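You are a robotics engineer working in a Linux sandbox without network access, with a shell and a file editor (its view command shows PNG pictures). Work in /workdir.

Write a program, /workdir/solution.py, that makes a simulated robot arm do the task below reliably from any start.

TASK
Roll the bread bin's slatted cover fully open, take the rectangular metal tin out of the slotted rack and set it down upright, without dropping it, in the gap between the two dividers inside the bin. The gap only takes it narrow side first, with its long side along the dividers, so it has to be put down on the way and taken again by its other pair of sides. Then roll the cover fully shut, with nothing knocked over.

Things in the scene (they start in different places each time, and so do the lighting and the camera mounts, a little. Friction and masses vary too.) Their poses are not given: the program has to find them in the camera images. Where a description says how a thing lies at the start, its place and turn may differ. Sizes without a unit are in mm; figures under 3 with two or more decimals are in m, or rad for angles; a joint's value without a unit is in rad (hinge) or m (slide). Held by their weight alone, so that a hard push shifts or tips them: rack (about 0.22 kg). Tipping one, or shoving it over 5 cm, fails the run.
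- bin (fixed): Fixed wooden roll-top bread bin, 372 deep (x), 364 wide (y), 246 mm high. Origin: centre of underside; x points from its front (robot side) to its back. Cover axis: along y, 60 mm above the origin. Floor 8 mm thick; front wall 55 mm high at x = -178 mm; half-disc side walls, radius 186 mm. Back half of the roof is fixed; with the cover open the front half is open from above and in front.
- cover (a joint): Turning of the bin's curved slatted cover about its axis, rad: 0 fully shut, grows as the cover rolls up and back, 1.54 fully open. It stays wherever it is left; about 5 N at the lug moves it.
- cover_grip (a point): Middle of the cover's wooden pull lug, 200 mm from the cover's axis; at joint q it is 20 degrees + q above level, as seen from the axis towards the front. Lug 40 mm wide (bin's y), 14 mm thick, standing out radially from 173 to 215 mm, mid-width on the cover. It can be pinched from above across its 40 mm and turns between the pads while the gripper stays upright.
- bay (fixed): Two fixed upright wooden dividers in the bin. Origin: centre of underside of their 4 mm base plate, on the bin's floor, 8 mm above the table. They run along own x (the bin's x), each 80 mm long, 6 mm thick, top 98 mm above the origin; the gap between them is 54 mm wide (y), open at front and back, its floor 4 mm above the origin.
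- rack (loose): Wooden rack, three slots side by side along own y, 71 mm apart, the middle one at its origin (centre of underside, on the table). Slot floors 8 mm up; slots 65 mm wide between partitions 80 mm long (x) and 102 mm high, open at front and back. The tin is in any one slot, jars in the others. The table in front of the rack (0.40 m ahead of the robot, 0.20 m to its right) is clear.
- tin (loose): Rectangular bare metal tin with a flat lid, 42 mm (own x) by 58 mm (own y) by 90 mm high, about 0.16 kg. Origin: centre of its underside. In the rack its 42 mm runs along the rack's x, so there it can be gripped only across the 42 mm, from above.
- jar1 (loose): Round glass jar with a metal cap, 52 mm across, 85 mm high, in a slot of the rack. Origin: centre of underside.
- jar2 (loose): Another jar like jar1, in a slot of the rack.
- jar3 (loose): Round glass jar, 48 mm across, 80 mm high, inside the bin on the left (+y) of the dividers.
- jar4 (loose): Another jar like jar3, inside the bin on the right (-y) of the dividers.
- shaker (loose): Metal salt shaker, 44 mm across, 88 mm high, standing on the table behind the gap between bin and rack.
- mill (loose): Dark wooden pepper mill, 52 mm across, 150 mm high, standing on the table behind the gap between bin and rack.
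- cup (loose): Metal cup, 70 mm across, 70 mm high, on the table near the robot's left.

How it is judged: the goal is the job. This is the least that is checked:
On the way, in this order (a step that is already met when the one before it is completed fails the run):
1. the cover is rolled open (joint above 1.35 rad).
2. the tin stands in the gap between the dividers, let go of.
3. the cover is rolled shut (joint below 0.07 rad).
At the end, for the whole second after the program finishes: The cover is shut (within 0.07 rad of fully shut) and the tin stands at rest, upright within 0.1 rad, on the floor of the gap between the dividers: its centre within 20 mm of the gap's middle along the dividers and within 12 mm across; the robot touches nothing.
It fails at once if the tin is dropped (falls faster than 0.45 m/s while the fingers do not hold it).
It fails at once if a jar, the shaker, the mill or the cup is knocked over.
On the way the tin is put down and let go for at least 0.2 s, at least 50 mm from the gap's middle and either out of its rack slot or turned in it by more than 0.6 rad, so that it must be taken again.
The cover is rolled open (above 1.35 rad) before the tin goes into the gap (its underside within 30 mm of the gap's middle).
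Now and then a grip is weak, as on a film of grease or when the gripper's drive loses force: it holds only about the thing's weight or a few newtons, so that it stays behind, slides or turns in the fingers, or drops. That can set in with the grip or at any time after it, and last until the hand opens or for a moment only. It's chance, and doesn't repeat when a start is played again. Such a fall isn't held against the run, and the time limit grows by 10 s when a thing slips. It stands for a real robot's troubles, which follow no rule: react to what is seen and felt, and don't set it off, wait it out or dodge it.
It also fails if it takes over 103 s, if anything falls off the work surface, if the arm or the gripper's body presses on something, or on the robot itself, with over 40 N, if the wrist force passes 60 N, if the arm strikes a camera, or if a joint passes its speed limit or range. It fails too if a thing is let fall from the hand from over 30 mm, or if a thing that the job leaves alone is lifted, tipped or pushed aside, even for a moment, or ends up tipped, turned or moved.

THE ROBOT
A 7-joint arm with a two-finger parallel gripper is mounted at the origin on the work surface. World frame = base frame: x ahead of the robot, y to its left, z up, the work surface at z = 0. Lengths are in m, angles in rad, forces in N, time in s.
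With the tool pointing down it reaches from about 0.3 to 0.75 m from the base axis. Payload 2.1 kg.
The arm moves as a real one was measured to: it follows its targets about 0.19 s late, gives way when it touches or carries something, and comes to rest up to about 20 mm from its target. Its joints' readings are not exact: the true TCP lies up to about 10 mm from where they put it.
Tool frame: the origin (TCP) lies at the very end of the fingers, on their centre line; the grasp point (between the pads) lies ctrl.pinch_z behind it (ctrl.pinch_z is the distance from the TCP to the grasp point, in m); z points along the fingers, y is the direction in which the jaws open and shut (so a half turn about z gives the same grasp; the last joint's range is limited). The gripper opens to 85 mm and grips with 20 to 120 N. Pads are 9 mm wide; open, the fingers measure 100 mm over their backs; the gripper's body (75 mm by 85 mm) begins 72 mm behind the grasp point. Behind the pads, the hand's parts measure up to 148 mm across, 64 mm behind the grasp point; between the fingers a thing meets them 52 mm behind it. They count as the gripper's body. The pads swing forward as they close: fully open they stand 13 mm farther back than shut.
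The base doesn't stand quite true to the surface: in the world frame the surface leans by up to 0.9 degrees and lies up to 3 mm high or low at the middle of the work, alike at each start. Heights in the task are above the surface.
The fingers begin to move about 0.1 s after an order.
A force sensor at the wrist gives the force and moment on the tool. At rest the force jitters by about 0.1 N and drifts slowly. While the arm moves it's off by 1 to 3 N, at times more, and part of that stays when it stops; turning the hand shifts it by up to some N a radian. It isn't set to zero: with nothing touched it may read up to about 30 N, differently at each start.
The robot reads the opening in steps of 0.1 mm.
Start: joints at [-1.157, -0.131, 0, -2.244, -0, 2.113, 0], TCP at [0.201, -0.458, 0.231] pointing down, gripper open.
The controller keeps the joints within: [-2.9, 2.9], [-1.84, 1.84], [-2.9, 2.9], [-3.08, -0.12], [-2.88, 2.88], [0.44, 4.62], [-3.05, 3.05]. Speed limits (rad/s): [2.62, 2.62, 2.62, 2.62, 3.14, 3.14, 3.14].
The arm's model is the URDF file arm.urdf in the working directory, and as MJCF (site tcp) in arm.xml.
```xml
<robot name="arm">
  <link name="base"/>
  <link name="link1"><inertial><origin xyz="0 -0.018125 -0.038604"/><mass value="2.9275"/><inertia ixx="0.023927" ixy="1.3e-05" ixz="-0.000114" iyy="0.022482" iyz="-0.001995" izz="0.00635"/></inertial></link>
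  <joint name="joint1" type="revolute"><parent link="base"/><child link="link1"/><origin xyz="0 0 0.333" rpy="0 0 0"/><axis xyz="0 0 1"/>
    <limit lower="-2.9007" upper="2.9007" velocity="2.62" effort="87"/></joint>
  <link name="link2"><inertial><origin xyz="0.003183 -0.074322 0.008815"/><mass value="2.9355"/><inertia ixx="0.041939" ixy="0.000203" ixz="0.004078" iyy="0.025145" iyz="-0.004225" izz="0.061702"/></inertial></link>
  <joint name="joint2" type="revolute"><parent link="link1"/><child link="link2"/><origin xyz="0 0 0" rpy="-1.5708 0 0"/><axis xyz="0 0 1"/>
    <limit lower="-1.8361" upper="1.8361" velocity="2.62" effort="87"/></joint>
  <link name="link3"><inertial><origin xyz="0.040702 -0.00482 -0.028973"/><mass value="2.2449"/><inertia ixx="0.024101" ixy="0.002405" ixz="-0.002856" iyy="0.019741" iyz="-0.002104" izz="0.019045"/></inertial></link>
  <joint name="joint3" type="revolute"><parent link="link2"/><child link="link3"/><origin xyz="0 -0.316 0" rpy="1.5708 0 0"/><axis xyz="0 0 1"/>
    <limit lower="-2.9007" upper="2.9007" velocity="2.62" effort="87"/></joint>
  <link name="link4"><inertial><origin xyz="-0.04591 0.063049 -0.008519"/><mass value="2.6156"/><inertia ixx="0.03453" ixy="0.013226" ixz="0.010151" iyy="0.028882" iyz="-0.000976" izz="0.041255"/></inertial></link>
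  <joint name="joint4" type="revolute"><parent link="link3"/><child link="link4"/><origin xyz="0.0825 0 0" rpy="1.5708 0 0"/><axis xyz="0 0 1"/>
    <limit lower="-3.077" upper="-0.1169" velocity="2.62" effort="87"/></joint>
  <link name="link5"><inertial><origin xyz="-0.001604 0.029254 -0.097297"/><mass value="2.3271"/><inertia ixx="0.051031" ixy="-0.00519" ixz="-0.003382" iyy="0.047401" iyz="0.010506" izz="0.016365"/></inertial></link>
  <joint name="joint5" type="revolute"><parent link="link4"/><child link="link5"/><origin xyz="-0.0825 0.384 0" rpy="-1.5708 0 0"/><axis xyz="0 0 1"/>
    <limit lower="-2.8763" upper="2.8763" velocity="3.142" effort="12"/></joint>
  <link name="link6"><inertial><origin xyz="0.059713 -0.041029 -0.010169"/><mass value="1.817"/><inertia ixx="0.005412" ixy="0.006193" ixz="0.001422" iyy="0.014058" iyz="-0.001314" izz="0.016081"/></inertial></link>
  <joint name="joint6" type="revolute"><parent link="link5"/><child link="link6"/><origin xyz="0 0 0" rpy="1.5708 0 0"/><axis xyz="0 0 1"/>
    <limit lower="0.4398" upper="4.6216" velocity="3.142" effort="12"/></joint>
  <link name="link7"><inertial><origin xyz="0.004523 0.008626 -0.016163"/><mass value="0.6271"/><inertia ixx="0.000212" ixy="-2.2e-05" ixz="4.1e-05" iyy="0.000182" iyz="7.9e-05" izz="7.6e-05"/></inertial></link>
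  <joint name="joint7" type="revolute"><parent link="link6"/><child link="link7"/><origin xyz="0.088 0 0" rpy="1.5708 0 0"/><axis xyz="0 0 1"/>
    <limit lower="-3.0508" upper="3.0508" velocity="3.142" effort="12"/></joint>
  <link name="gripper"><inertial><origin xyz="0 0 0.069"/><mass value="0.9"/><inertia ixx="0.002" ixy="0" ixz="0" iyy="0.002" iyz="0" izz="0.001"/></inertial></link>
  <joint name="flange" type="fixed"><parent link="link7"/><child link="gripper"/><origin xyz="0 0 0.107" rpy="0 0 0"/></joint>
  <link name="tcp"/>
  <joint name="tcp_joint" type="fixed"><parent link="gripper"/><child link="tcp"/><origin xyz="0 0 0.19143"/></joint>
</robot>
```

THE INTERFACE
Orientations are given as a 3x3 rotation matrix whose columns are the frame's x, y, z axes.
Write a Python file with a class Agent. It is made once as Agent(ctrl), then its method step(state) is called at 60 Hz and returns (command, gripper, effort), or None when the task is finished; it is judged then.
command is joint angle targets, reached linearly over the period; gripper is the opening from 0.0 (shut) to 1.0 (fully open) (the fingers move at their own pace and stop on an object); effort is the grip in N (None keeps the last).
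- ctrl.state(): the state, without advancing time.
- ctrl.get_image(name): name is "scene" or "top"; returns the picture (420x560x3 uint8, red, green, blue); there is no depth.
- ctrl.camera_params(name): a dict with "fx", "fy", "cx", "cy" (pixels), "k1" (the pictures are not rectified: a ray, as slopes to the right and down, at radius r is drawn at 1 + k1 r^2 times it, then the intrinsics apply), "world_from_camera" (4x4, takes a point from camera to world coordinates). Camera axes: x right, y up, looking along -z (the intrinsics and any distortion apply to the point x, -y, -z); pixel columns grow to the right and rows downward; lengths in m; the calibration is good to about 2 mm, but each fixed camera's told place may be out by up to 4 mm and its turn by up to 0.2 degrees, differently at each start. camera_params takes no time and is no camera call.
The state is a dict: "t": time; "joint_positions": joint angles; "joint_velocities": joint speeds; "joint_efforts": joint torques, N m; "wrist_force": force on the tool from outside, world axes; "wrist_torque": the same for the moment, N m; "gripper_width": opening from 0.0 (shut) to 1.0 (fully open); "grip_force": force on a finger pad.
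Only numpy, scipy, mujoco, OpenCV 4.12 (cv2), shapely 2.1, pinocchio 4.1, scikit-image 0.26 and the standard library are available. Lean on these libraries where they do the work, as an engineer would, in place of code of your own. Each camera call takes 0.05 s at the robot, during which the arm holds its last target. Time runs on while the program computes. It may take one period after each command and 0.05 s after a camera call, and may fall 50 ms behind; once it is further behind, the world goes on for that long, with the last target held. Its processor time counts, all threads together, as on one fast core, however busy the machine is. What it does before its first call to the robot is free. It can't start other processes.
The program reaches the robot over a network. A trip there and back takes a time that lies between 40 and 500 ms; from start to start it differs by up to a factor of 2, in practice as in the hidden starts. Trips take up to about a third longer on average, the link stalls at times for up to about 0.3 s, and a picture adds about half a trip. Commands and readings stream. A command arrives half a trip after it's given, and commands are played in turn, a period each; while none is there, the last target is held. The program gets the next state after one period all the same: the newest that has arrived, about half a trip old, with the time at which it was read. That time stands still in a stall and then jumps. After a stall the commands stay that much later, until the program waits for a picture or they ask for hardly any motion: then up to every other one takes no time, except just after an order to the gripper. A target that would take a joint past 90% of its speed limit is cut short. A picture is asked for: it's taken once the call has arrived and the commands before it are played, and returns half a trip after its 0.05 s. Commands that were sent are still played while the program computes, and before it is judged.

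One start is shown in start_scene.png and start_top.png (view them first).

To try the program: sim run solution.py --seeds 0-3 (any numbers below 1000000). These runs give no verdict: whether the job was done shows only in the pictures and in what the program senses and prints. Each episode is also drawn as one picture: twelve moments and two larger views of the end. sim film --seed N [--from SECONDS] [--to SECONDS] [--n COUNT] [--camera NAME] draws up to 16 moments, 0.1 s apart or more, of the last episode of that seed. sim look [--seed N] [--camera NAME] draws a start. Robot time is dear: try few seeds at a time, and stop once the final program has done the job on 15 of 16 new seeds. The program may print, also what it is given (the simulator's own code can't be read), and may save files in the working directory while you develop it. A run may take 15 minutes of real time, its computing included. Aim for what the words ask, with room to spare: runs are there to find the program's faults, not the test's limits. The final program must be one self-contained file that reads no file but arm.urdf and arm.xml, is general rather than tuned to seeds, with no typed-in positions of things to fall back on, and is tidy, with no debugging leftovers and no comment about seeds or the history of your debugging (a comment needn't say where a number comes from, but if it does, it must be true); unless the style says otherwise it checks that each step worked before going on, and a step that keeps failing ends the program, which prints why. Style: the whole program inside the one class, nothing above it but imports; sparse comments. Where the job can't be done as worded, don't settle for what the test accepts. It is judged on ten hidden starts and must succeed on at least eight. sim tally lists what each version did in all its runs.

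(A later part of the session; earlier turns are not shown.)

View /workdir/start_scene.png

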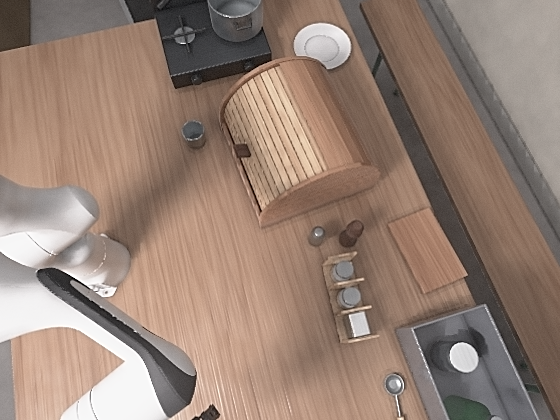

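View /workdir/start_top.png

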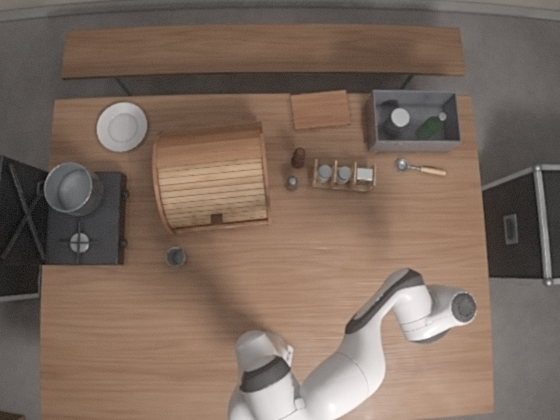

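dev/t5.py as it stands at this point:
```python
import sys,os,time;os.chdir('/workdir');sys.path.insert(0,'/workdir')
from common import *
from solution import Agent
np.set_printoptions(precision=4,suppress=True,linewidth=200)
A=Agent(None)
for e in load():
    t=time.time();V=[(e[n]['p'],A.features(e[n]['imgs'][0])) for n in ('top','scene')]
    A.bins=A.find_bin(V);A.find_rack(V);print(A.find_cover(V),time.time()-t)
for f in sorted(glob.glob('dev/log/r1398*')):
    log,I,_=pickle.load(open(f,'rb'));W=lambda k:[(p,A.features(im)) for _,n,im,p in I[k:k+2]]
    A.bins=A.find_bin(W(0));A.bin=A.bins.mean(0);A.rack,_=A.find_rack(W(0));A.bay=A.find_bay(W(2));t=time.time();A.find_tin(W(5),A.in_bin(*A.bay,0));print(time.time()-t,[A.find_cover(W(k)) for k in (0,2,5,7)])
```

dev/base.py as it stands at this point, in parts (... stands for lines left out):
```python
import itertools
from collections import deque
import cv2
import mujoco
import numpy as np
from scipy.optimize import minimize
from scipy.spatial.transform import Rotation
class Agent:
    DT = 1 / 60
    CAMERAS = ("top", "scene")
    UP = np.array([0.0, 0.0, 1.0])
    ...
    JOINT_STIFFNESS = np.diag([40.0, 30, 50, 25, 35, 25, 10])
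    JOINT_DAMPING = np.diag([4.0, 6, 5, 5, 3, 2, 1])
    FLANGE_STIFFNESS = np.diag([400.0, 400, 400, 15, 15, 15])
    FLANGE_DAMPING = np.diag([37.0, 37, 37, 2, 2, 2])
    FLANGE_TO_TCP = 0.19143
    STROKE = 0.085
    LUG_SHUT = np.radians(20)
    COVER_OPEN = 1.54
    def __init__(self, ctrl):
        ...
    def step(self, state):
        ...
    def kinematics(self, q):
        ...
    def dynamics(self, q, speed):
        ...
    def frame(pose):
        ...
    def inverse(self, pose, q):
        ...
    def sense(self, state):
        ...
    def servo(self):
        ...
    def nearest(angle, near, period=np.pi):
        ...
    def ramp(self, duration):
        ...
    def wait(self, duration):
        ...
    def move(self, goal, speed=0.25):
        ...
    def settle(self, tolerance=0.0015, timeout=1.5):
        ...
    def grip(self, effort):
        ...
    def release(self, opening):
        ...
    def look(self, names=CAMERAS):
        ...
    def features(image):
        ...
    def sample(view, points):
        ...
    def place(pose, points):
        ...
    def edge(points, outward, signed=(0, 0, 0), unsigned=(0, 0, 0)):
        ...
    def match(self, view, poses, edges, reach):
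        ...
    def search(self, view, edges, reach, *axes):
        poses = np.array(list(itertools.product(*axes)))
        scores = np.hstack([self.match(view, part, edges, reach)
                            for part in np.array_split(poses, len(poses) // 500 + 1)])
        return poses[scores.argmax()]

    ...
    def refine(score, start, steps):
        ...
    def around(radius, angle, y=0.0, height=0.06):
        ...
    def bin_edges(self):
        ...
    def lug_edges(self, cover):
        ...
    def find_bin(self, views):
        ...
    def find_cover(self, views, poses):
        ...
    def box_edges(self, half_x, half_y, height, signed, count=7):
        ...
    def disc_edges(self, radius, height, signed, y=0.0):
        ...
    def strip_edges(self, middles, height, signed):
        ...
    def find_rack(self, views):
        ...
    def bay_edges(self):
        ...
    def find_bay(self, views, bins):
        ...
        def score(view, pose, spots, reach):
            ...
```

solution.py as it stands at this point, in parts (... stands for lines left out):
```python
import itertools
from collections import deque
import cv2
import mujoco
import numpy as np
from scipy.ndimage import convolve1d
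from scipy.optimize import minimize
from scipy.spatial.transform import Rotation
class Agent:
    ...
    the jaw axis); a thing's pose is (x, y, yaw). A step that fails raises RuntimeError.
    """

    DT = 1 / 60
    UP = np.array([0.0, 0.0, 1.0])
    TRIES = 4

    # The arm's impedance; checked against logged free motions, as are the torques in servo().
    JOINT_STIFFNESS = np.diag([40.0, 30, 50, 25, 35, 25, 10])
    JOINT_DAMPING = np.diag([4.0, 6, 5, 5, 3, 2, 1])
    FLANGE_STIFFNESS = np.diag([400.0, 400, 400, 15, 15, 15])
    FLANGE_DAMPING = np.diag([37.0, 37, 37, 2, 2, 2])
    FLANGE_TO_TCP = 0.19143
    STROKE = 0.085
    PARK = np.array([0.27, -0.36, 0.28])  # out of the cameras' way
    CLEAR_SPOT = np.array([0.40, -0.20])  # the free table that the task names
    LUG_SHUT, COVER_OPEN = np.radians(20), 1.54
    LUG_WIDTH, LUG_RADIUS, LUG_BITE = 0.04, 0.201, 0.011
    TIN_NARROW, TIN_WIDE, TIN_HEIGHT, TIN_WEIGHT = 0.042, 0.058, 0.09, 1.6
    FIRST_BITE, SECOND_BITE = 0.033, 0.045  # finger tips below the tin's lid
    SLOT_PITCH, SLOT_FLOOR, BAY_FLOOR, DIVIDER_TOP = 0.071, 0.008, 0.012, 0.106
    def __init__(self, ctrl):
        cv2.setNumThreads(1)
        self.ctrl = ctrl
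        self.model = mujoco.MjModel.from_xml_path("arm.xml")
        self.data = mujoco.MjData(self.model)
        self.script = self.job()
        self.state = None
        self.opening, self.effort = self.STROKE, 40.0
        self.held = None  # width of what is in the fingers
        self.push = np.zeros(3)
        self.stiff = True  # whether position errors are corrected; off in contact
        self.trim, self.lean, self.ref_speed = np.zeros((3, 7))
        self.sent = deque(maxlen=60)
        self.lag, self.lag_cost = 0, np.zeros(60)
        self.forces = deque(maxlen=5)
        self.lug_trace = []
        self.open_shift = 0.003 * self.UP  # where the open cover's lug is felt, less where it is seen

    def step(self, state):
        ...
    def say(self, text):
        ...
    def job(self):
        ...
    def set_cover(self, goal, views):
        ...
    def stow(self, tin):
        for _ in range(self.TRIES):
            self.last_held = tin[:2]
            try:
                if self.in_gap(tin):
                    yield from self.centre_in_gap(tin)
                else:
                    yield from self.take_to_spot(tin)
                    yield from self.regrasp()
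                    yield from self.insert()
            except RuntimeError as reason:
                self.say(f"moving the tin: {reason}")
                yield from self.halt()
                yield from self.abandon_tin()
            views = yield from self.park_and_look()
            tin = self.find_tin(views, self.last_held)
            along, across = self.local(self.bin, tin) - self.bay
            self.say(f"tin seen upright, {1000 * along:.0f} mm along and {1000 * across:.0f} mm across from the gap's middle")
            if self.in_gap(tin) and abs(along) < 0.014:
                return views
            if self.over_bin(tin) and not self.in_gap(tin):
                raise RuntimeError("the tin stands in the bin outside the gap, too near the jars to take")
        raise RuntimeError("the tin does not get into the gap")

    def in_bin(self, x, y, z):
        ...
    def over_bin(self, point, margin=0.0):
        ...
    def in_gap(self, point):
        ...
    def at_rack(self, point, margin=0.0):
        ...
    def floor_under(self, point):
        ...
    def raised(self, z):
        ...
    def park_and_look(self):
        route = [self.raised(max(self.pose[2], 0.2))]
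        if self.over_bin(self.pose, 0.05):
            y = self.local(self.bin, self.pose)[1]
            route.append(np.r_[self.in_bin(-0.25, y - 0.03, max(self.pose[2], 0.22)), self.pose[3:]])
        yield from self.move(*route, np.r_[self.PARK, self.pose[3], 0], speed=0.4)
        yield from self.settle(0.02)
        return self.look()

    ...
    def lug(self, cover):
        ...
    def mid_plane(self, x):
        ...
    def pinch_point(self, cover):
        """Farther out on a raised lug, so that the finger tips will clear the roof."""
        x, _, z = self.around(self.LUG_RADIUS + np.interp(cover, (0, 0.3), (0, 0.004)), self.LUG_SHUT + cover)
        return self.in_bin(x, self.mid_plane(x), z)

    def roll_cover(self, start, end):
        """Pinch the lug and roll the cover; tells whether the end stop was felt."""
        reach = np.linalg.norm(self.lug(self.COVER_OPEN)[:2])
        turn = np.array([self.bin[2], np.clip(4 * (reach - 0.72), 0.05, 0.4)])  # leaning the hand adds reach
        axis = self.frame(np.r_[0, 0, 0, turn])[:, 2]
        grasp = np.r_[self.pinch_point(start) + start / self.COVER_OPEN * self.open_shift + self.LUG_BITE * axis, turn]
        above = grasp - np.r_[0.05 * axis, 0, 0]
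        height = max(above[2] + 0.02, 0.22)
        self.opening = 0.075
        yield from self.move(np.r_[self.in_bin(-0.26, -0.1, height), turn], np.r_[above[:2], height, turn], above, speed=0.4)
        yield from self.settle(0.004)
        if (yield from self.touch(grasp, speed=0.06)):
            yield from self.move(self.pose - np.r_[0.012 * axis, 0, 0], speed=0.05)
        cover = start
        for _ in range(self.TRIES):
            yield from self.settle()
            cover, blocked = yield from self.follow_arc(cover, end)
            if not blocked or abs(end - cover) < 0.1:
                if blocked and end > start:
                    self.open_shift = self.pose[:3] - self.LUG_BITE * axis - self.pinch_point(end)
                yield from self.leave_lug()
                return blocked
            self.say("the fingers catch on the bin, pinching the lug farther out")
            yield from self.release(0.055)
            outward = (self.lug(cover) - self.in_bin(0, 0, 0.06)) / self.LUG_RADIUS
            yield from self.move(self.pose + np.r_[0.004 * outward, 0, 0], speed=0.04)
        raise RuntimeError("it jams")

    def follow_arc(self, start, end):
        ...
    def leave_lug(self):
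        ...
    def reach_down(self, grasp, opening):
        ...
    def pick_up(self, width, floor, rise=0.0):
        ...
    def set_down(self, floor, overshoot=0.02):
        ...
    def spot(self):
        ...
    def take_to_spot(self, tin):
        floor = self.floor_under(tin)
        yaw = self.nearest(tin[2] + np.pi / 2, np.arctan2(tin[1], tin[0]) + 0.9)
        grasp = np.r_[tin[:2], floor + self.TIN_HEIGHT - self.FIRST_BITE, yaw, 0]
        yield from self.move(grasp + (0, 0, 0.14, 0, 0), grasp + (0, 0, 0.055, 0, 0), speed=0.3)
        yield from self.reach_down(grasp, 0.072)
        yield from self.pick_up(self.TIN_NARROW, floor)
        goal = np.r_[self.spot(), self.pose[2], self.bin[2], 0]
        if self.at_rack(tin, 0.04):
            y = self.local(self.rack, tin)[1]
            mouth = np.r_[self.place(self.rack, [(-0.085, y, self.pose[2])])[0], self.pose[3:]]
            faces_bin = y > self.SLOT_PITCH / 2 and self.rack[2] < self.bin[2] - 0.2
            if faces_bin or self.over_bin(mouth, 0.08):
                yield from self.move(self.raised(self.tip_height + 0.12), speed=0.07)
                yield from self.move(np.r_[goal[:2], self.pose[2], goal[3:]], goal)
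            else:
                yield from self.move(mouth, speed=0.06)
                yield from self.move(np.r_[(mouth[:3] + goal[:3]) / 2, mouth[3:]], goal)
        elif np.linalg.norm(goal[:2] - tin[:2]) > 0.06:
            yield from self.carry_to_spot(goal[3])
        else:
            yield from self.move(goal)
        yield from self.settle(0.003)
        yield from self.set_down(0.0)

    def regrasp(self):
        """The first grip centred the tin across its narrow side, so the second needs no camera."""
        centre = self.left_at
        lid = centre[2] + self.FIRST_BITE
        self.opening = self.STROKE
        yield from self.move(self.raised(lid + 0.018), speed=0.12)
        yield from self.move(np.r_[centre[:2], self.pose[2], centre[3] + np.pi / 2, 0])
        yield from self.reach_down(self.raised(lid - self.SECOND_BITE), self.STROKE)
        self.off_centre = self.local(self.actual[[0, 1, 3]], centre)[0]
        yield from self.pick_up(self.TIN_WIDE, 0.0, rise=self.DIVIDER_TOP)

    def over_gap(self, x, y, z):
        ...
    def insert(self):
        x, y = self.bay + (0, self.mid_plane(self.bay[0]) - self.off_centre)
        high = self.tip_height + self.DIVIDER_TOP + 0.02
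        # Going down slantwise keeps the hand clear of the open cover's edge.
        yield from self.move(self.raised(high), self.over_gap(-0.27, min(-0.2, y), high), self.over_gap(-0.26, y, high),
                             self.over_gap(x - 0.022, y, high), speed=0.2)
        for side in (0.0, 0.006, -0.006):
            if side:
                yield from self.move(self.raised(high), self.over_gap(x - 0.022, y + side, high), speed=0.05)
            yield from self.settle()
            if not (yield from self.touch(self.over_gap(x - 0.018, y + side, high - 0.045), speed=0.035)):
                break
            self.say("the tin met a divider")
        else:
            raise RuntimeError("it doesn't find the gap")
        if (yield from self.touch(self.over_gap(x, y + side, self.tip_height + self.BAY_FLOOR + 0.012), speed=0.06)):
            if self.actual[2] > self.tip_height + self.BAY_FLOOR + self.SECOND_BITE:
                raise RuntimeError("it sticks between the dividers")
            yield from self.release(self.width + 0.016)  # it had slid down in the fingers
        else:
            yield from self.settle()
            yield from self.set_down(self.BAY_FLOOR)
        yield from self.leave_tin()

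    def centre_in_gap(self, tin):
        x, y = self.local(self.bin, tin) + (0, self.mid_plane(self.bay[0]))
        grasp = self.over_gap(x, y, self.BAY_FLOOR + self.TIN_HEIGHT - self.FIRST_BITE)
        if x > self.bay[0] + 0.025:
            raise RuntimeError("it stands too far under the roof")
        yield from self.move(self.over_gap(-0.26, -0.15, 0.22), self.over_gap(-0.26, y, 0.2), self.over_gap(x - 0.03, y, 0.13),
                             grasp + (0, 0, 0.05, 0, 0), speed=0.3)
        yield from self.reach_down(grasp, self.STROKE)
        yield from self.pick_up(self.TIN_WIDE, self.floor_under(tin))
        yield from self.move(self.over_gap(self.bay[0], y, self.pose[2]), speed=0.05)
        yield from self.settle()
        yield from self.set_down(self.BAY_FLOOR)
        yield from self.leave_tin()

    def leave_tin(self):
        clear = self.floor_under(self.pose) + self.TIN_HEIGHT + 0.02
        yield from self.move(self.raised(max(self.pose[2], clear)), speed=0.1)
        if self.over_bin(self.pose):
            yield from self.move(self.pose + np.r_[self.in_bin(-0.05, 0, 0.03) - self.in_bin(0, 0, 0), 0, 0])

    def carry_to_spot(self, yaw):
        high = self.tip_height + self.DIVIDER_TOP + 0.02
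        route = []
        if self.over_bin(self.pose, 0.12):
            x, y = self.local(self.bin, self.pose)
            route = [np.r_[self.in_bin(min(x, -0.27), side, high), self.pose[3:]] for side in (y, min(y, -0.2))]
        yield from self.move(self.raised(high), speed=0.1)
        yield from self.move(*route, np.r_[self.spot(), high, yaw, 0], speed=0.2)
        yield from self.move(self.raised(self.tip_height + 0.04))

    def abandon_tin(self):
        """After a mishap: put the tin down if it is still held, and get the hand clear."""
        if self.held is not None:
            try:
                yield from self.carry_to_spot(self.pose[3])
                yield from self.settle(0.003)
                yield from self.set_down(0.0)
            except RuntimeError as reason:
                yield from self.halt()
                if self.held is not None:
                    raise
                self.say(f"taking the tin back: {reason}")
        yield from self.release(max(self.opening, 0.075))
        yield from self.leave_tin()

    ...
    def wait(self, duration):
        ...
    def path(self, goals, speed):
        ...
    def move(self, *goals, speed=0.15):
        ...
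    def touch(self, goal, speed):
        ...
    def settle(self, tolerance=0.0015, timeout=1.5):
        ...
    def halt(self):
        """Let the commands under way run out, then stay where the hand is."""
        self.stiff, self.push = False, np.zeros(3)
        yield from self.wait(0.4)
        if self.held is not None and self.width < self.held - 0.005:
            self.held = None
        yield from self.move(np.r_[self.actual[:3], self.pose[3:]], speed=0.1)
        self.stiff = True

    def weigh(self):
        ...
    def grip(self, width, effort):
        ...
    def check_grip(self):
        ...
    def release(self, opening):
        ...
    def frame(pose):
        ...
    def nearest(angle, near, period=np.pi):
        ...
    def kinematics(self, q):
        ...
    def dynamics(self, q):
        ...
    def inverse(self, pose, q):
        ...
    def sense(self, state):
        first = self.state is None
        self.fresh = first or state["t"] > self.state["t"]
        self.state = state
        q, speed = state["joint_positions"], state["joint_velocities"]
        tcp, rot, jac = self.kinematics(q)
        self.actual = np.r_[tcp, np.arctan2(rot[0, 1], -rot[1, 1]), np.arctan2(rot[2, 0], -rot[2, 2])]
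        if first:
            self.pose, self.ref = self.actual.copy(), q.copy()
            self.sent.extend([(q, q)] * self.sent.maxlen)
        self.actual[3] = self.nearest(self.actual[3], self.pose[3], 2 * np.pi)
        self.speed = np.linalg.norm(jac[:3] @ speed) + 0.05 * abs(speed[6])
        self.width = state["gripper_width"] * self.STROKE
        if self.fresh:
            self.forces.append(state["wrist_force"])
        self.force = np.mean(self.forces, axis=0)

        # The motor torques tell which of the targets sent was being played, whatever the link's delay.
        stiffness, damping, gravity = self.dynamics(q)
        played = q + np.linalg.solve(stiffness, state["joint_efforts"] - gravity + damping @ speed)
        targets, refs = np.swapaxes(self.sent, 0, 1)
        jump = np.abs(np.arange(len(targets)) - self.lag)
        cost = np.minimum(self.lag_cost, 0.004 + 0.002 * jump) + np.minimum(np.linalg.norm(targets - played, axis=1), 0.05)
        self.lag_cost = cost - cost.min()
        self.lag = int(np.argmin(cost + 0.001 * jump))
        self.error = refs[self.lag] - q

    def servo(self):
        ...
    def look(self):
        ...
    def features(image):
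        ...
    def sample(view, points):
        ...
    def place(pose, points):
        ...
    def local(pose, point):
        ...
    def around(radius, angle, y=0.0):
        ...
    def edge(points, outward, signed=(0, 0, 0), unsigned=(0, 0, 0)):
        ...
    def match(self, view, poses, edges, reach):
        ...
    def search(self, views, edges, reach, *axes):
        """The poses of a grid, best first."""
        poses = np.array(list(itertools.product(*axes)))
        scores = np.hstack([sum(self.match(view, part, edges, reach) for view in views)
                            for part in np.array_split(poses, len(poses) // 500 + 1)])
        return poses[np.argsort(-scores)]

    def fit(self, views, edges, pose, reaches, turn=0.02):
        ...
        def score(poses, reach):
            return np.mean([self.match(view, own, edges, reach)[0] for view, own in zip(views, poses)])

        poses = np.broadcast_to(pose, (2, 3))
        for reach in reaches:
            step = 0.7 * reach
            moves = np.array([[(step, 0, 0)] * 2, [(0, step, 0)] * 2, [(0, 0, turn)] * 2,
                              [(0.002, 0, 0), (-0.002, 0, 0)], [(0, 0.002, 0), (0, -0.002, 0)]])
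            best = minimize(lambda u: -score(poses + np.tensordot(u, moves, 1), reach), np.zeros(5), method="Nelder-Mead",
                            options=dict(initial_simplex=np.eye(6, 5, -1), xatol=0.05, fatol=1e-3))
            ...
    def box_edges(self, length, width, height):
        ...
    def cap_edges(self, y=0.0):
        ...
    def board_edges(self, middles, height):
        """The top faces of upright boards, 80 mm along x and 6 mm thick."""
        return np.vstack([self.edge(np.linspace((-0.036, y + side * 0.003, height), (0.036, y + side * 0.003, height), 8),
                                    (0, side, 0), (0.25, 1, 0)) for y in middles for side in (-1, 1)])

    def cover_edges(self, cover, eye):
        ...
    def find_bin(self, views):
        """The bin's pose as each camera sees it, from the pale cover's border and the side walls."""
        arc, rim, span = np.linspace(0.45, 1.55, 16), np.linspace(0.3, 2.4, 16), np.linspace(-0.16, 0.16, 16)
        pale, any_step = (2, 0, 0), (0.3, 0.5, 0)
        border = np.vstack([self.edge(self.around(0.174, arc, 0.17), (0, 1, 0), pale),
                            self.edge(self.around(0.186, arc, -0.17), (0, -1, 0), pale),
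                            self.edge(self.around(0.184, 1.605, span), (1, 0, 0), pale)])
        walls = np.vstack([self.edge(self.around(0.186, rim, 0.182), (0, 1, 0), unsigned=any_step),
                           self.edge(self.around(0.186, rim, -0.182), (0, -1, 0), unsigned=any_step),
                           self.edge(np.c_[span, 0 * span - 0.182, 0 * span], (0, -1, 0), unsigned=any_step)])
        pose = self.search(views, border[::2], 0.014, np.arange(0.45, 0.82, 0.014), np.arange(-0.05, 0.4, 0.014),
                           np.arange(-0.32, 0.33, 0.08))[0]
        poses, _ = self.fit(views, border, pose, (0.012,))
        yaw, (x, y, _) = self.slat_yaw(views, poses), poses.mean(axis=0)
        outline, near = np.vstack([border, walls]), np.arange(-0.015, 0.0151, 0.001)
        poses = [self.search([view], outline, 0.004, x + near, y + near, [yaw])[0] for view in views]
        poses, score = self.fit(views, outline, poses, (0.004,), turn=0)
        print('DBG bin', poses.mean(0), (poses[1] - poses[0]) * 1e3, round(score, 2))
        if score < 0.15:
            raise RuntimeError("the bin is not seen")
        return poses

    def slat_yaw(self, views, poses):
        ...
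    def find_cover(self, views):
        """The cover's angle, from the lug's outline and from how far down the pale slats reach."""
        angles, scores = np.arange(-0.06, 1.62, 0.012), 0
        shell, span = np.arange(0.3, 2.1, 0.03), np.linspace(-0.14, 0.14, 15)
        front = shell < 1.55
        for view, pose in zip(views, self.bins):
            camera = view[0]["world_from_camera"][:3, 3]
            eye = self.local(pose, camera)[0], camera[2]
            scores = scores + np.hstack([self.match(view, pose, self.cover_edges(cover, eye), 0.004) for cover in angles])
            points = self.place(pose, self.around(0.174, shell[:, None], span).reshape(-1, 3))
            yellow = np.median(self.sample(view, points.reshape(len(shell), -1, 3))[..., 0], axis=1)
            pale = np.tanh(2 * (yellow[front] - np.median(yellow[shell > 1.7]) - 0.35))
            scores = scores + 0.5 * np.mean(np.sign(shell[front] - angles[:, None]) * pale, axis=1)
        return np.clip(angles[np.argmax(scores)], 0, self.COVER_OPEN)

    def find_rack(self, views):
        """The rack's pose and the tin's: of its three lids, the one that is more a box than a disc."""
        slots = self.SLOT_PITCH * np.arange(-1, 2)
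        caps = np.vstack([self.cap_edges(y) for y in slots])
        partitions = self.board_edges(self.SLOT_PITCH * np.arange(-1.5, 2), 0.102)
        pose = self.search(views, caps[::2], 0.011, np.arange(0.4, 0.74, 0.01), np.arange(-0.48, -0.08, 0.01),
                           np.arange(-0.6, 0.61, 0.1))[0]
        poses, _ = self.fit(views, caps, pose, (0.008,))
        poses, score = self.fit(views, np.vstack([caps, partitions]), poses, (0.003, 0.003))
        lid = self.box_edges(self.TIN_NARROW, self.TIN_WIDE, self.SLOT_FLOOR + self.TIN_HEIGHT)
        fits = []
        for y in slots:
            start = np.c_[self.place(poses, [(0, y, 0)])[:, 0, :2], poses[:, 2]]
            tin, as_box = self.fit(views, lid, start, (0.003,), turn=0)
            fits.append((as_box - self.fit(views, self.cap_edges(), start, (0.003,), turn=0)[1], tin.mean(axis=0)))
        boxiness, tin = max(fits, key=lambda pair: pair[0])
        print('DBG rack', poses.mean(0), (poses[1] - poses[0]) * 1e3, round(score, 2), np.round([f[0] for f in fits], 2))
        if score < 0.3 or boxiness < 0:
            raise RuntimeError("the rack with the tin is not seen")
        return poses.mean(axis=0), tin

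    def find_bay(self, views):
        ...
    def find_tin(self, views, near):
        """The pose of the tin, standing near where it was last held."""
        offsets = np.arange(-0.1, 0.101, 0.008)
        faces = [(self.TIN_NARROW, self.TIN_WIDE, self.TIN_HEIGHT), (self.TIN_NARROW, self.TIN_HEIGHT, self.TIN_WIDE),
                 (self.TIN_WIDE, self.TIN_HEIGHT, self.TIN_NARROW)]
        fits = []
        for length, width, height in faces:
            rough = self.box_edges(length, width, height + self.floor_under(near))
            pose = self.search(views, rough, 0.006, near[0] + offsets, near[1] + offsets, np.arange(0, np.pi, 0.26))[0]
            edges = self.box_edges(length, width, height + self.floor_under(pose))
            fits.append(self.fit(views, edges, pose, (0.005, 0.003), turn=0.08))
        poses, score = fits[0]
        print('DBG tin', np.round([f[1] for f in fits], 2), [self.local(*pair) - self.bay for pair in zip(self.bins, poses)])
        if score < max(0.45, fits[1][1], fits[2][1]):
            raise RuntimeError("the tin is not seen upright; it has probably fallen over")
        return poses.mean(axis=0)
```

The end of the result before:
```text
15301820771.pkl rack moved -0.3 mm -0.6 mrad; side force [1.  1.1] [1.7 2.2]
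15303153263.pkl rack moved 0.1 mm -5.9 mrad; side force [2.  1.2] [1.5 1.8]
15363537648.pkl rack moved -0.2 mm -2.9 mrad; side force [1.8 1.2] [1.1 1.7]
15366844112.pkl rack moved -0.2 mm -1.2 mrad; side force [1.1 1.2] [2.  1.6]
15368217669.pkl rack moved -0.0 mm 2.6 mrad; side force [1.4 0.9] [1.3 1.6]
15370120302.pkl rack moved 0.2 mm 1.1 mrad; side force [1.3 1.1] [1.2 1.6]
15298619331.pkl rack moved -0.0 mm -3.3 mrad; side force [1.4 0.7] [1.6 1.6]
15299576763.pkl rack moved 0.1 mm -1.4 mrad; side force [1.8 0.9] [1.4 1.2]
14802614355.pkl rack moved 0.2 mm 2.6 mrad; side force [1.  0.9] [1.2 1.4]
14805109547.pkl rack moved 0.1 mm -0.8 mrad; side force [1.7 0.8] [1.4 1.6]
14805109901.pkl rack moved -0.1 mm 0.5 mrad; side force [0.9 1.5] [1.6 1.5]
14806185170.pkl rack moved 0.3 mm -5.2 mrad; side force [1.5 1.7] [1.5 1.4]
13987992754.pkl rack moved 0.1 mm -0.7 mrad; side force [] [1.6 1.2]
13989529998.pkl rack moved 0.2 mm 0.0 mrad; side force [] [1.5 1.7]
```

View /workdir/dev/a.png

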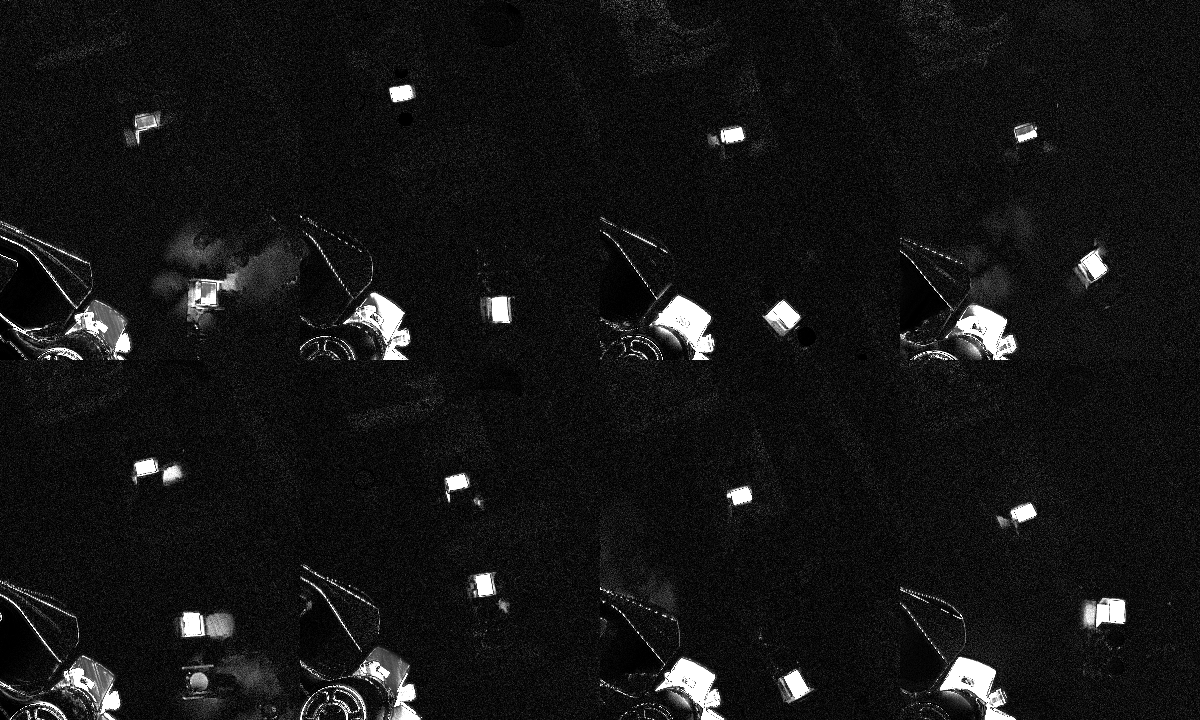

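```bash
cd /workdir; python3 - <<'E'
import re
s=open('solution.py').read()
def rep(a,b):
    global s
    assert s.count(a)==1,(a,s.count(a)); s=s.replace(a,b)
s=re.sub(r" *print\('DBG.*\n","",s)
rep('''        """Farther out on a raised lug, so that the finger tips will clear the roof."""
        x, _, z = self.around(self.LUG_RADIUS + np.interp(cover, (0, 0.3), (0, 0.004)), self.LUG_SHUT + cover)
''','''        """On a raised lug: farther out, so that the tips clear the roof, and a little behind its middle."""
        x, _, z = self.around(self.LUG_RADIUS + np.interp(cover, (0, 0.3), (0, 0.004)), self.LUG_SHUT + 1.016 * cover)
''')
rep("np.r_[self.PARK, self.pose[3], 0]","np.r_[self.PARK, np.clip(self.pose[3], -1, 1), 0]")
rep("self.carry_to_spot(goal[3])","self.carry_to_spot()");rep("self.carry_to_spot(self.pose[3])","self.carry_to_spot()")
rep("def carry_to_spot(self, yaw)","def carry_to_spot(self)");rep("np.r_[self.spot(), high, yaw, 0]","np.r_[self.spot(), high, self.bin[2], 0]")
rep('''        lid = centre[2] + self.FIRST_BITE
''','')
rep("self.raised(lid + 0.018)","self.raised(self.TIN_HEIGHT + 0.02)");rep("self.raised(lid - self.SECOND_BITE)","self.raised(self.TIN_HEIGHT - self.SECOND_BITE)")
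i=s.index("        if (yield from self.touch(self.over_gap(x, y + side");j=s.index("        yield from self.leave_tin()",i)
s=s[:i]+'''        seated = self.tip_height + self.BAY_FLOOR
        if not (yield from self.touch(self.over_gap(x, y + side, seated + 0.012), speed=0.06)):
            yield from self.settle()
        elif self.actual[2] > seated + self.SECOND_BITE:  # more than a slide in the fingers explains
            raise RuntimeError("it sticks between the dividers")
        yield from self.set_down(self.BAY_FLOOR)
'''+s[j:]
rep('''        if self.held is not None and self.width < self.held - 0.005:
            self.held = None
        yield from self.move(np.r_[self.actual[:3], self.pose[3:]], speed=0.1)
        self.stiff = True
''','''        for pose in self.path([np.r_[self.actual[:3], self.pose[3:]]], 0.1):
            self.pose = pose
            yield
        self.stiff = True
        if self.held is not None and self.width < self.held - 0.005:
            self.held = None
''')
rep("np.arange(-0.48, -0.08, 0.01)","np.arange(-0.52, -0.08, 0.01)")
rep("        self.held = None  # width of what is in the fingers\n","        self.held, self.weak = None, False  # width of what is in the fingers, and whether the grip has sagged\n")
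rep('''            self.say(f"tin seen upright, {1000 * along:.0f} mm along and {1000 * across:.0f} mm across from the gap's middle")''','''            self.say(f"tin seen upright, {1000 * along:.0f} mm along and {1000 * across:.0f} mm across the gap")''')
rep('''        yield from self.move(np.r_[self.in_bin(-0.26, -0.1, height), turn], np.r_[above[:2], height, turn], above, speed=0.4)''','''        yield from self.move(np.r_[self.in_bin(-0.26, -0.1, height), turn], np.r_[above[:2], height, turn], above,
                             speed=0.4)''')
rep('''        grasp = np.r_[self.pinch_point(start) + start / self.COVER_OPEN * self.open_shift + self.LUG_BITE * axis, turn]''','''        pinch = self.pinch_point(start) + start / self.COVER_OPEN * self.open_shift
        grasp = np.r_[pinch + self.LUG_BITE * axis, turn]''')
rep('''        yield from self.move(self.raised(high), self.over_gap(-0.27, min(-0.2, y), high), self.over_gap(-0.26, y, high),''','''        yield from self.move(self.raised(high), self.over_gap(-0.27, -0.2, high), self.over_gap(-0.26, y, high),''')
rep('''        yield from self.move(self.over_gap(-0.26, -0.15, 0.22), self.over_gap(-0.26, y, 0.2), self.over_gap(x - 0.03, y, 0.13),
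                             grasp''','''        yield from self.move(self.over_gap(-0.26, -0.15, 0.22), self.over_gap(-0.26, y, 0.2),
                             self.over_gap(x - 0.03, y, 0.13), grasp''')
rep('''        cost = np.minimum(self.lag_cost, 0.004 + 0.002 * jump) + np.minimum(np.linalg.norm(targets - played, axis=1), 0.05)''','''        misfit = np.minimum(np.linalg.norm(targets - played, axis=1), 0.05)
        cost = np.minimum(self.lag_cost, 0.004 + 0.002 * jump) + misfit''')
rep('''            best = minimize(lambda u: -score(poses + np.tensordot(u, moves, 1), reach), np.zeros(5), method="Nelder-Mead",
                            options''','''            best = minimize(lambda u: -score(poses + np.tensordot(u, moves, 1), reach), np.zeros(5),
                            method="Nelder-Mead", options''')
rep('''        return np.vstack([self.edge(np.linspace((-0.036, y + side * 0.003, height), (0.036, y + side * 0.003, height), 8),
                                    (0, side, 0), (0.25, 1, 0)) for y in middles for side in (-1, 1)])''','''        line = np.linspace((-0.036, 0, height), (0.036, 0, height), 8)
        return np.vstack([self.edge(line + (0, y + side * 0.003, 0), (0, side, 0), (0.25, 1, 0))
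                          for y in middles for side in (-1, 1)])''')
rep('''            scores = scores + np.hstack([self.match(view, pose, self.cover_edges(cover, eye), 0.004) for cover in angles])''','''            scores = scores + np.hstack([self.match(view, pose, self.cover_edges(q, eye), 0.004) for q in angles])''')
rep('''            pose = self.search(views, rough, 0.006, near[0] + offsets, near[1] + offsets, np.arange(0, np.pi, 0.26))[0]''','''            pose = self.search(views, rough, 0.006, near[0] + offsets, near[1] + offsets, np.arange(0, np.pi, 0.26))''')
rep('''"""The poses of a grid, best first."""''','''"""The best pose of a grid."""''');rep("return poses[np.argsort(-scores)]","return poses[scores.argmax()]")
rep("np.arange(-0.32, 0.33, 0.08))[0]","np.arange(-0.32, 0.33, 0.08))");rep("[yaw])[0] for","[yaw]) for");rep("np.arange(-0.6, 0.61, 0.1))[0]","np.arange(-0.6, 0.61, 0.1))")
rep("    # The arm's impedance; checked against logged free motions, as are the torques in servo().","    # The arm's impedance, identified from logged free motions like the friction and bias in servo().")
open('solution.py','w').write(s)
E
awk 'length>120{print FILENAME": "FNR": "length}' solution.py; wc -l solution.py; sed -n 1,400p solution.py; python3 dev/t5.py | tail -3
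```

```text
solution.py: 261: 123
solution.py: 658: 121
789 solution.py
import itertools
from collections import deque

import cv2
import mujoco
import numpy as np
from scipy.ndimage import convolve1d
from scipy.optimize import minimize
from scipy.spatial.transform import Rotation


class Agent:
    """Opens the bread bin, regrasps the tin on the table, stows it and shuts the bin.

    The job is a generator that yields once per period. A hand pose is (x, y, z, yaw, tilt about
    the jaw axis); a thing's pose is (x, y, yaw). A step that fails raises RuntimeError.
    """

    DT = 1 / 60
    UP = np.array([0.0, 0.0, 1.0])
    TRIES = 4

    # The arm's impedance, identified from logged free motions like the friction and bias in servo().
    JOINT_STIFFNESS = np.diag([40.0, 30, 50, 25, 35, 25, 10])
    JOINT_DAMPING = np.diag([4.0, 6, 5, 5, 3, 2, 1])
    FLANGE_STIFFNESS = np.diag([400.0, 400, 400, 15, 15, 15])
    FLANGE_DAMPING = np.diag([37.0, 37, 37, 2, 2, 2])
    FLANGE_TO_TCP = 0.19143
    STROKE = 0.085

    PARK = np.array([0.27, -0.36, 0.28])  # out of the cameras' way
    CLEAR_SPOT = np.array([0.40, -0.20])  # the free table that the task names

    LUG_SHUT, COVER_OPEN = np.radians(20), 1.54
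    LUG_WIDTH, LUG_RADIUS, LUG_BITE = 0.04, 0.201, 0.011
    TIN_NARROW, TIN_WIDE, TIN_HEIGHT, TIN_WEIGHT = 0.042, 0.058, 0.09, 1.6
    FIRST_BITE, SECOND_BITE = 0.033, 0.045  # finger tips below the tin's lid
    SLOT_PITCH, SLOT_FLOOR, BAY_FLOOR, DIVIDER_TOP = 0.071, 0.008, 0.012, 0.106

    def __init__(self, ctrl):
        cv2.setNumThreads(1)
        self.ctrl = ctrl
        self.model = mujoco.MjModel.from_xml_path("arm.xml")
        self.data = mujoco.MjData(self.model)
        self.script = self.job()
        self.state = None
        self.opening, self.effort = self.STROKE, 40.0
        self.held, self.weak = None, False  # width of what is in the fingers, and whether the grip has sagged
        self.push = np.zeros(3)
        self.stiff = True  # whether position errors are corrected; off in contact
        self.trim, self.lean, self.ref_speed = np.zeros((3, 7))
        self.sent = deque(maxlen=60)
        self.lag, self.lag_cost = 0, np.zeros(60)
        self.forces = deque(maxlen=5)
        self.lug_trace = []
        self.open_shift = 0.003 * self.UP  # where the open cover's lug is felt, less where it is seen

    def step(self, state):
        self.sense(state)
        try:
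            next(self.script)
        except StopIteration:
            return None
        except RuntimeError as reason:
            self.say(f"giving up: {reason}")
            return None
        return self.servo(), self.opening / self.STROKE, self.effort

    def say(self, text):
        print(f"{self.state['t']:5.1f} s  {text}")

    # ---- the job ----

    def job(self):
        views = self.look()
        self.bins = self.find_bin(views)
        self.bin = self.bins.mean(axis=0)
        self.rack, tin = self.find_rack(views)
        views = yield from self.set_cover(self.COVER_OPEN, views)
        self.bay = self.find_bay(views)
        views = yield from self.stow(tin)
        yield from self.set_cover(0.0, views)
        self.say("done")

    def set_cover(self, goal, views):
        cover = self.find_cover(views)
        for _ in range(self.TRIES):
            at_stop = False
            try:
                at_stop = yield from self.roll_cover(cover, goal)
            except RuntimeError as reason:
                self.say(f"rolling the cover: {reason}")
                self.open_shift = 0.7 * self.open_shift
                yield from self.halt()
                yield from self.leave_lug()
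            views = yield from self.park_and_look()
            cover = self.find_cover(views)
            self.say(f"cover seen at {cover:.2f} rad, end stop {'felt' if at_stop else 'not felt'}")
            short = goal - cover if goal else cover
            if short < (0.065 if at_stop else 0.02):
                return views
        raise RuntimeError("the cover does not reach its end")

    def stow(self, tin):
        for _ in range(self.TRIES):
            self.last_held = tin[:2]
            try:
                if self.in_gap(tin):
                    yield from self.centre_in_gap(tin)
                else:
                    yield from self.take_to_spot(tin)
                    yield from self.regrasp()
                    yield from self.insert()
            except RuntimeError as reason:
                self.say(f"moving the tin: {reason}")
                yield from self.halt()
                yield from self.abandon_tin()
            views = yield from self.park_and_look()
            tin = self.find_tin(views, self.last_held)
            along, across = self.local(self.bin, tin) - self.bay
            self.say(f"tin seen upright, {1000 * along:.0f} mm along and {1000 * across:.0f} mm across the gap")
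            if self.in_gap(tin) and abs(along) < 0.014:
                return views
            if self.over_bin(tin) and not self.in_gap(tin):
                raise RuntimeError("the tin stands in the bin outside the gap, too near the jars to take")
        raise RuntimeError("the tin does not get into the gap")

    def in_bin(self, x, y, z):
        return self.place(self.bin, [(x, y, z)])[0]

    def over_bin(self, point, margin=0.0):
        return np.all(np.abs(self.local(self.bin, point)) < 0.186 + margin)

    def in_gap(self, point):
        return np.all(np.abs(self.local(self.bin, point) - self.bay) < (0.06, 0.011))

    def at_rack(self, point, margin=0.0):
        return np.all(np.abs(self.local(self.rack, point)) < (0.04 + margin, 0.11))

    def floor_under(self, point):
        return self.BAY_FLOOR if self.over_bin(point) else self.SLOT_FLOOR if self.at_rack(point) else 0.0

    def raised(self, z):
        return np.r_[self.pose[:2], z, self.pose[3:]]

    def park_and_look(self):
        route = [self.raised(max(self.pose[2], 0.2))]
        if self.over_bin(self.pose, 0.05):
            y = self.local(self.bin, self.pose)[1]
            route.append(np.r_[self.in_bin(-0.25, y - 0.03, max(self.pose[2], 0.22)), self.pose[3:]])
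        yield from self.move(*route, np.r_[self.PARK, np.clip(self.pose[3], -1, 1), 0], speed=0.4)
        yield from self.settle(0.02)
        return self.look()

    # ---- the cover ----

    def lug(self, cover):
        return self.in_bin(*self.around(self.LUG_RADIUS, self.LUG_SHUT + cover))

    def mid_plane(self, x):
        """The bin's middle (y at this x) by the joint readings, as felt while holding the lug."""
        along, across = np.reshape(self.lug_trace, (-1, 2)).T
        if len(along) == 0 or np.ptp(along) < 0.1:
            return 0.0
        return np.polyval(np.polyfit(along, across, 1), x)

    def pinch_point(self, cover):
        """On a raised lug: farther out, so that the tips clear the roof, and a little behind its middle."""
        x, _, z = self.around(self.LUG_RADIUS + np.interp(cover, (0, 0.3), (0, 0.004)), self.LUG_SHUT + 1.016 * cover)
        return self.in_bin(x, self.mid_plane(x), z)

    def roll_cover(self, start, end):
        """Pinch the lug and roll the cover; tells whether the end stop was felt."""
        reach = np.linalg.norm(self.lug(self.COVER_OPEN)[:2])
        turn = np.array([self.bin[2], np.clip(4 * (reach - 0.72), 0.05, 0.4)])  # leaning the hand adds reach
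        axis = self.frame(np.r_[0, 0, 0, turn])[:, 2]
        pinch = self.pinch_point(start) + start / self.COVER_OPEN * self.open_shift
        grasp = np.r_[pinch + self.LUG_BITE * axis, turn]
        above = grasp - np.r_[0.05 * axis, 0, 0]
        height = max(above[2] + 0.02, 0.22)
        self.opening = 0.075
        yield from self.move(np.r_[self.in_bin(-0.26, -0.1, height), turn], np.r_[above[:2], height, turn], above,
                             speed=0.4)
        yield from self.settle(0.004)
        if (yield from self.touch(grasp, speed=0.06)):
            yield from self.move(self.pose - np.r_[0.012 * axis, 0, 0], speed=0.05)
        cover = start
        for _ in range(self.TRIES):
            yield from self.settle()
            cover, blocked = yield from self.follow_arc(cover, end)
            if not blocked or abs(end - cover) < 0.1:
                if blocked and end > start:
                    self.open_shift = self.pose[:3] - self.LUG_BITE * axis - self.pinch_point(end)
                yield from self.leave_lug()
                return blocked
            self.say("the fingers catch on the bin, pinching the lug farther out")
            yield from self.release(0.055)
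            outward = (self.lug(cover) - self.in_bin(0, 0, 0.06)) / self.LUG_RADIUS
            yield from self.move(self.pose + np.r_[0.004 * outward, 0, 0], speed=0.04)
        raise RuntimeError("it jams")

    def follow_arc(self, start, end):
        """Pull the lug along until it resists or is well past the end; gives the angle reached and if it resisted."""
        zero, turn = self.force, self.pose[3:]
        yield from self.grip(self.LUG_WIDTH, 35)
        shift = self.actual[:3] - self.lug(start)
        direction, cover, rate, left, blocked = np.sign(end - start), start, 0.0, 1.0, False
        while left > -0.22 and not blocked:
            left = (end - cover) * direction
            rate = min(rate + 0.7 * self.DT, np.clip(1.6 * left, 0.1, 0.42))
            cover += direction * rate * self.DT
            tangent = self.lug(cover + 0.01 * direction) - self.lug(cover)
            tangent /= np.linalg.norm(tangent)
            force = self.force - zero
            resistance = -force @ tangent
            shift += 0.0015 * self.DT * (force + resistance * tangent)  # give way across the arc
            self.push = 4.5 * tangent * min(1.0, rate / 0.1)
            self.pose = np.r_[self.lug(cover) + shift, turn]
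            yield
            self.check_grip()
            self.lug_trace.append(self.local(self.bin, self.actual[:3] - self.LUG_BITE * self.frame(self.actual)[:, 2]))
            blocked = resistance > (10 if left < 0.05 else 17)
        yield from self.wait(0.2)
        cover += direction * (self.actual - self.pose)[:3] @ tangent / self.LUG_RADIUS
        self.push = np.zeros(3)
        yield from self.move(np.r_[self.actual[:3], turn])
        return np.clip(cover, 0, self.COVER_OPEN), blocked

    def leave_lug(self):
        yield from self.release(0.07)
        yield from self.move(self.pose - np.r_[0.05 * self.frame(self.pose)[:, 2], 0, 0])

    # ---- the tin ----

    def reach_down(self, grasp, opening):
        self.opening = opening
        yield from self.settle(0.003)
        if (yield from self.touch(grasp, speed=0.06)):
            raise RuntimeError("the fingers met something on the way down")
        yield from self.settle(0.0012)

    def pick_up(self, width, floor, rise=0.0):
        """Grip, weigh and lift; put it back and grip anew if the hold is weak."""
        self.tip_height, grasp = self.actual[2] - floor, self.pose
        hover = grasp + (0, 0, 0.012, 0, 0)
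        for _ in range(self.TRIES):
            empty = yield from self.weigh()
            yield from self.grip(width, 70)
            self.stiff, self.push = True, self.TIN_WEIGHT * self.UP
            yield from self.move(hover, speed=0.04)
            yield from self.settle(0.002)
            weight = empty - (yield from self.weigh())
            self.check_grip()
            carried = weight > 0.55 * self.TIN_WEIGHT
            if carried and rise and not self.weak:
                yield from self.move(grasp + (0, 0, rise, 0, 0))
                if self.weak:
                    yield from self.move(hover + (0, 0, 0.02, 0, 0), speed=0.1)
            if carried and not self.weak:
                return
            self.say(f"weak hold on the tin (weight {weight:.1f} N, grip {self.state['grip_force']:.0f} N), gripping anew")
            yield from self.set_down(floor, overshoot=0.002)
            yield from self.move(grasp, speed=0.04)
            yield from self.settle()
        raise RuntimeError("it doesn't come up with the hand")

    def set_down(self, floor, overshoot=0.02):
        yield from self.touch(self.raised(floor + self.tip_height - overshoot), speed=0.022)
        self.push = np.zeros(3)
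        yield from self.settle(0.004, timeout=0.5)
        self.left_at = self.actual.copy()
        yield from self.release(self.width + 0.016)

    def spot(self):
        """Where the tin is put down: the clear table, with room for the hand before the rack."""
        x, y = self.local(self.rack, self.CLEAR_SPOT)
        return self.place(self.rack, [(min(x, -0.13), y, 0)])[0, :2]

    def take_to_spot(self, tin):
        floor = self.floor_under(tin)
        yaw = self.nearest(tin[2] + np.pi / 2, np.arctan2(tin[1], tin[0]) + 0.9)
        grasp = np.r_[tin[:2], floor + self.TIN_HEIGHT - self.FIRST_BITE, yaw, 0]
        yield from self.move(grasp + (0, 0, 0.14, 0, 0), grasp + (0, 0, 0.055, 0, 0), speed=0.3)
        yield from self.reach_down(grasp, 0.072)
        yield from self.pick_up(self.TIN_NARROW, floor)
        goal = np.r_[self.spot(), self.pose[2], self.bin[2], 0]
        if self.at_rack(tin, 0.04):
            y = self.local(self.rack, tin)[1]
            mouth = np.r_[self.place(self.rack, [(-0.085, y, self.pose[2])])[0], self.pose[3:]]
            faces_bin = y > self.SLOT_PITCH / 2 and self.rack[2] < self.bin[2] - 0.2
            if faces_bin or self.over_bin(mouth, 0.08):
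                yield from self.move(self.raised(self.tip_height + 0.12), speed=0.07)
                yield from self.move(np.r_[goal[:2], self.pose[2], goal[3:]], goal)
            else:
                yield from self.move(mouth, speed=0.06)
                yield from self.move(np.r_[(mouth[:3] + goal[:3]) / 2, mouth[3:]], goal)
        elif np.linalg.norm(goal[:2] - tin[:2]) > 0.06:
            yield from self.carry_to_spot()
        else:
            yield from self.move(goal)
        yield from self.settle(0.003)
        yield from self.set_down(0.0)

    def regrasp(self):
        """The first grip centred the tin across its narrow side, so the second needs no camera."""
        centre = self.left_at
        self.opening = self.STROKE
        yield from self.move(self.raised(self.TIN_HEIGHT + 0.02), speed=0.12)
        yield from self.move(np.r_[centre[:2], self.pose[2], centre[3] + np.pi / 2, 0])
        yield from self.reach_down(self.raised(self.TIN_HEIGHT - self.SECOND_BITE), self.STROKE)
        self.off_centre = self.local(self.actual[[0, 1, 3]], centre)[0]
        yield from self.pick_up(self.TIN_WIDE, 0.0, rise=self.DIVIDER_TOP)

    def over_gap(self, x, y, z):
        return np.r_[self.in_bin(x, y, z), self.bin[2] + np.pi / 2, 0]

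    def insert(self):
        x, y = self.bay + (0, self.mid_plane(self.bay[0]) - self.off_centre)
        high = self.tip_height + self.DIVIDER_TOP + 0.02
        # Going down slantwise keeps the hand clear of the open cover's edge.
        yield from self.move(self.raised(high), self.over_gap(-0.27, -0.2, high), self.over_gap(-0.26, y, high),
                             self.over_gap(x - 0.022, y, high), speed=0.2)
        for side in (0.0, 0.006, -0.006):
            if side:
                yield from self.move(self.raised(high), self.over_gap(x - 0.022, y + side, high), speed=0.05)
            yield from self.settle()
            if not (yield from self.touch(self.over_gap(x - 0.018, y + side, high - 0.045), speed=0.035)):
                break
            self.say("the tin met a divider")
        else:
            raise RuntimeError("it doesn't find the gap")
        seated = self.tip_height + self.BAY_FLOOR
        if not (yield from self.touch(self.over_gap(x, y + side, seated + 0.012), speed=0.06)):
            yield from self.settle()
        elif self.actual[2] > seated + self.SECOND_BITE:  # more than a slide in the fingers explains
            raise RuntimeError("it sticks between the dividers")
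        yield from self.set_down(self.BAY_FLOOR)
        yield from self.leave_tin()

    def centre_in_gap(self, tin):
        x, y = self.local(self.bin, tin) + (0, self.mid_plane(self.bay[0]))
        grasp = self.over_gap(x, y, self.BAY_FLOOR + self.TIN_HEIGHT - self.FIRST_BITE)
        if x > self.bay[0] + 0.025:
            raise RuntimeError("it stands too far under the roof")
        yield from self.move(self.over_gap(-0.26, -0.15, 0.22), self.over_gap(-0.26, y, 0.2),
                             self.over_gap(x - 0.03, y, 0.13), grasp + (0, 0, 0.05, 0, 0), speed=0.3)
        yield from self.reach_down(grasp, self.STROKE)
        yield from self.pick_up(self.TIN_WIDE, self.floor_under(tin))
        yield from self.move(self.over_gap(self.bay[0], y, self.pose[2]), speed=0.05)
        yield from self.settle()
        yield from self.set_down(self.BAY_FLOOR)
        yield from self.leave_tin()

    def leave_tin(self):
        clear = self.floor_under(self.pose) + self.TIN_HEIGHT + 0.02
        yield from self.move(self.raised(max(self.pose[2], clear)), speed=0.1)
        if self.over_bin(self.pose):
            yield from self.move(self.pose + np.r_[self.in_bin(-0.05, 0, 0.03) - self.in_bin(0, 0, 0), 0, 0])

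    def carry_to_spot(self):
        high = self.tip_height + self.DIVIDER_TOP + 0.02
        route = []
        if self.over_bin(self.pose, 0.12):
            x, y = self.local(self.bin, self.pose)
            route = [np.r_[self.in_bin(min(x, -0.27), side, high), self.pose[3:]] for side in (y, min(y, -0.2))]
        yield from self.move(self.raised(high), speed=0.1)
        yield from self.move(*route, np.r_[self.spot(), high, self.bin[2], 0], speed=0.2)
        yield from self.move(self.raised(self.tip_height + 0.04))

    def abandon_tin(self):
        """After a mishap: put the tin down if it is still held, and get the hand clear."""
        if self.held is not None:
            try:
                yield from self.carry_to_spot()
                yield from self.settle(0.003)
                yield from self.set_down(0.0)
            except RuntimeError as reason:
                yield from self.halt()
                if self.held is not None:
                    raise
                self.say(f"taking the tin back: {reason}")
        yield from self.release(max(self.opening, 0.075))
        yield from self.leave_tin()

    # ---- motions ----

    def wait(self, duration):
        for _ in range(round(duration / self.DT)):
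            yield

    def path(self, goals, speed):
        """Poses, one per period, along straight lines through the goals, with the corners rounded."""
        corners = np.vstack([self.pose, *goals])
        legs = np.abs(np.diff(corners, axis=0))
        far = np.linalg.norm(corners[:, :2], axis=1) > 0.66
        speeds = np.where(far[1:] | far[:-1], min(speed, 0.25), speed)
        spans = np.maximum(np.linalg.norm(legs[:, :3], axis=1) / speeds, legs[:, 3:].max(axis=1) / 1.4)
        times = np.r_[0, np.cumsum(spans + 1e-6)]
        blend = 0.3 + 1.2 * speed
        clock = np.arange(-blend / 2, times[-1] + blend / 2 + self.DT, self.DT)
0.09599999999999997 0.5430617332458496
0.35022664070129395 [np.float64(0.16799999999999993), np.float64(1.54), np.float64(1.54), np.float64(0.011999999999999983)]
0.3422825336456299 [np.float64(0.11999999999999994), np.float64(1.54), np.float64(1.54), np.float64(0.02399999999999998)]
```

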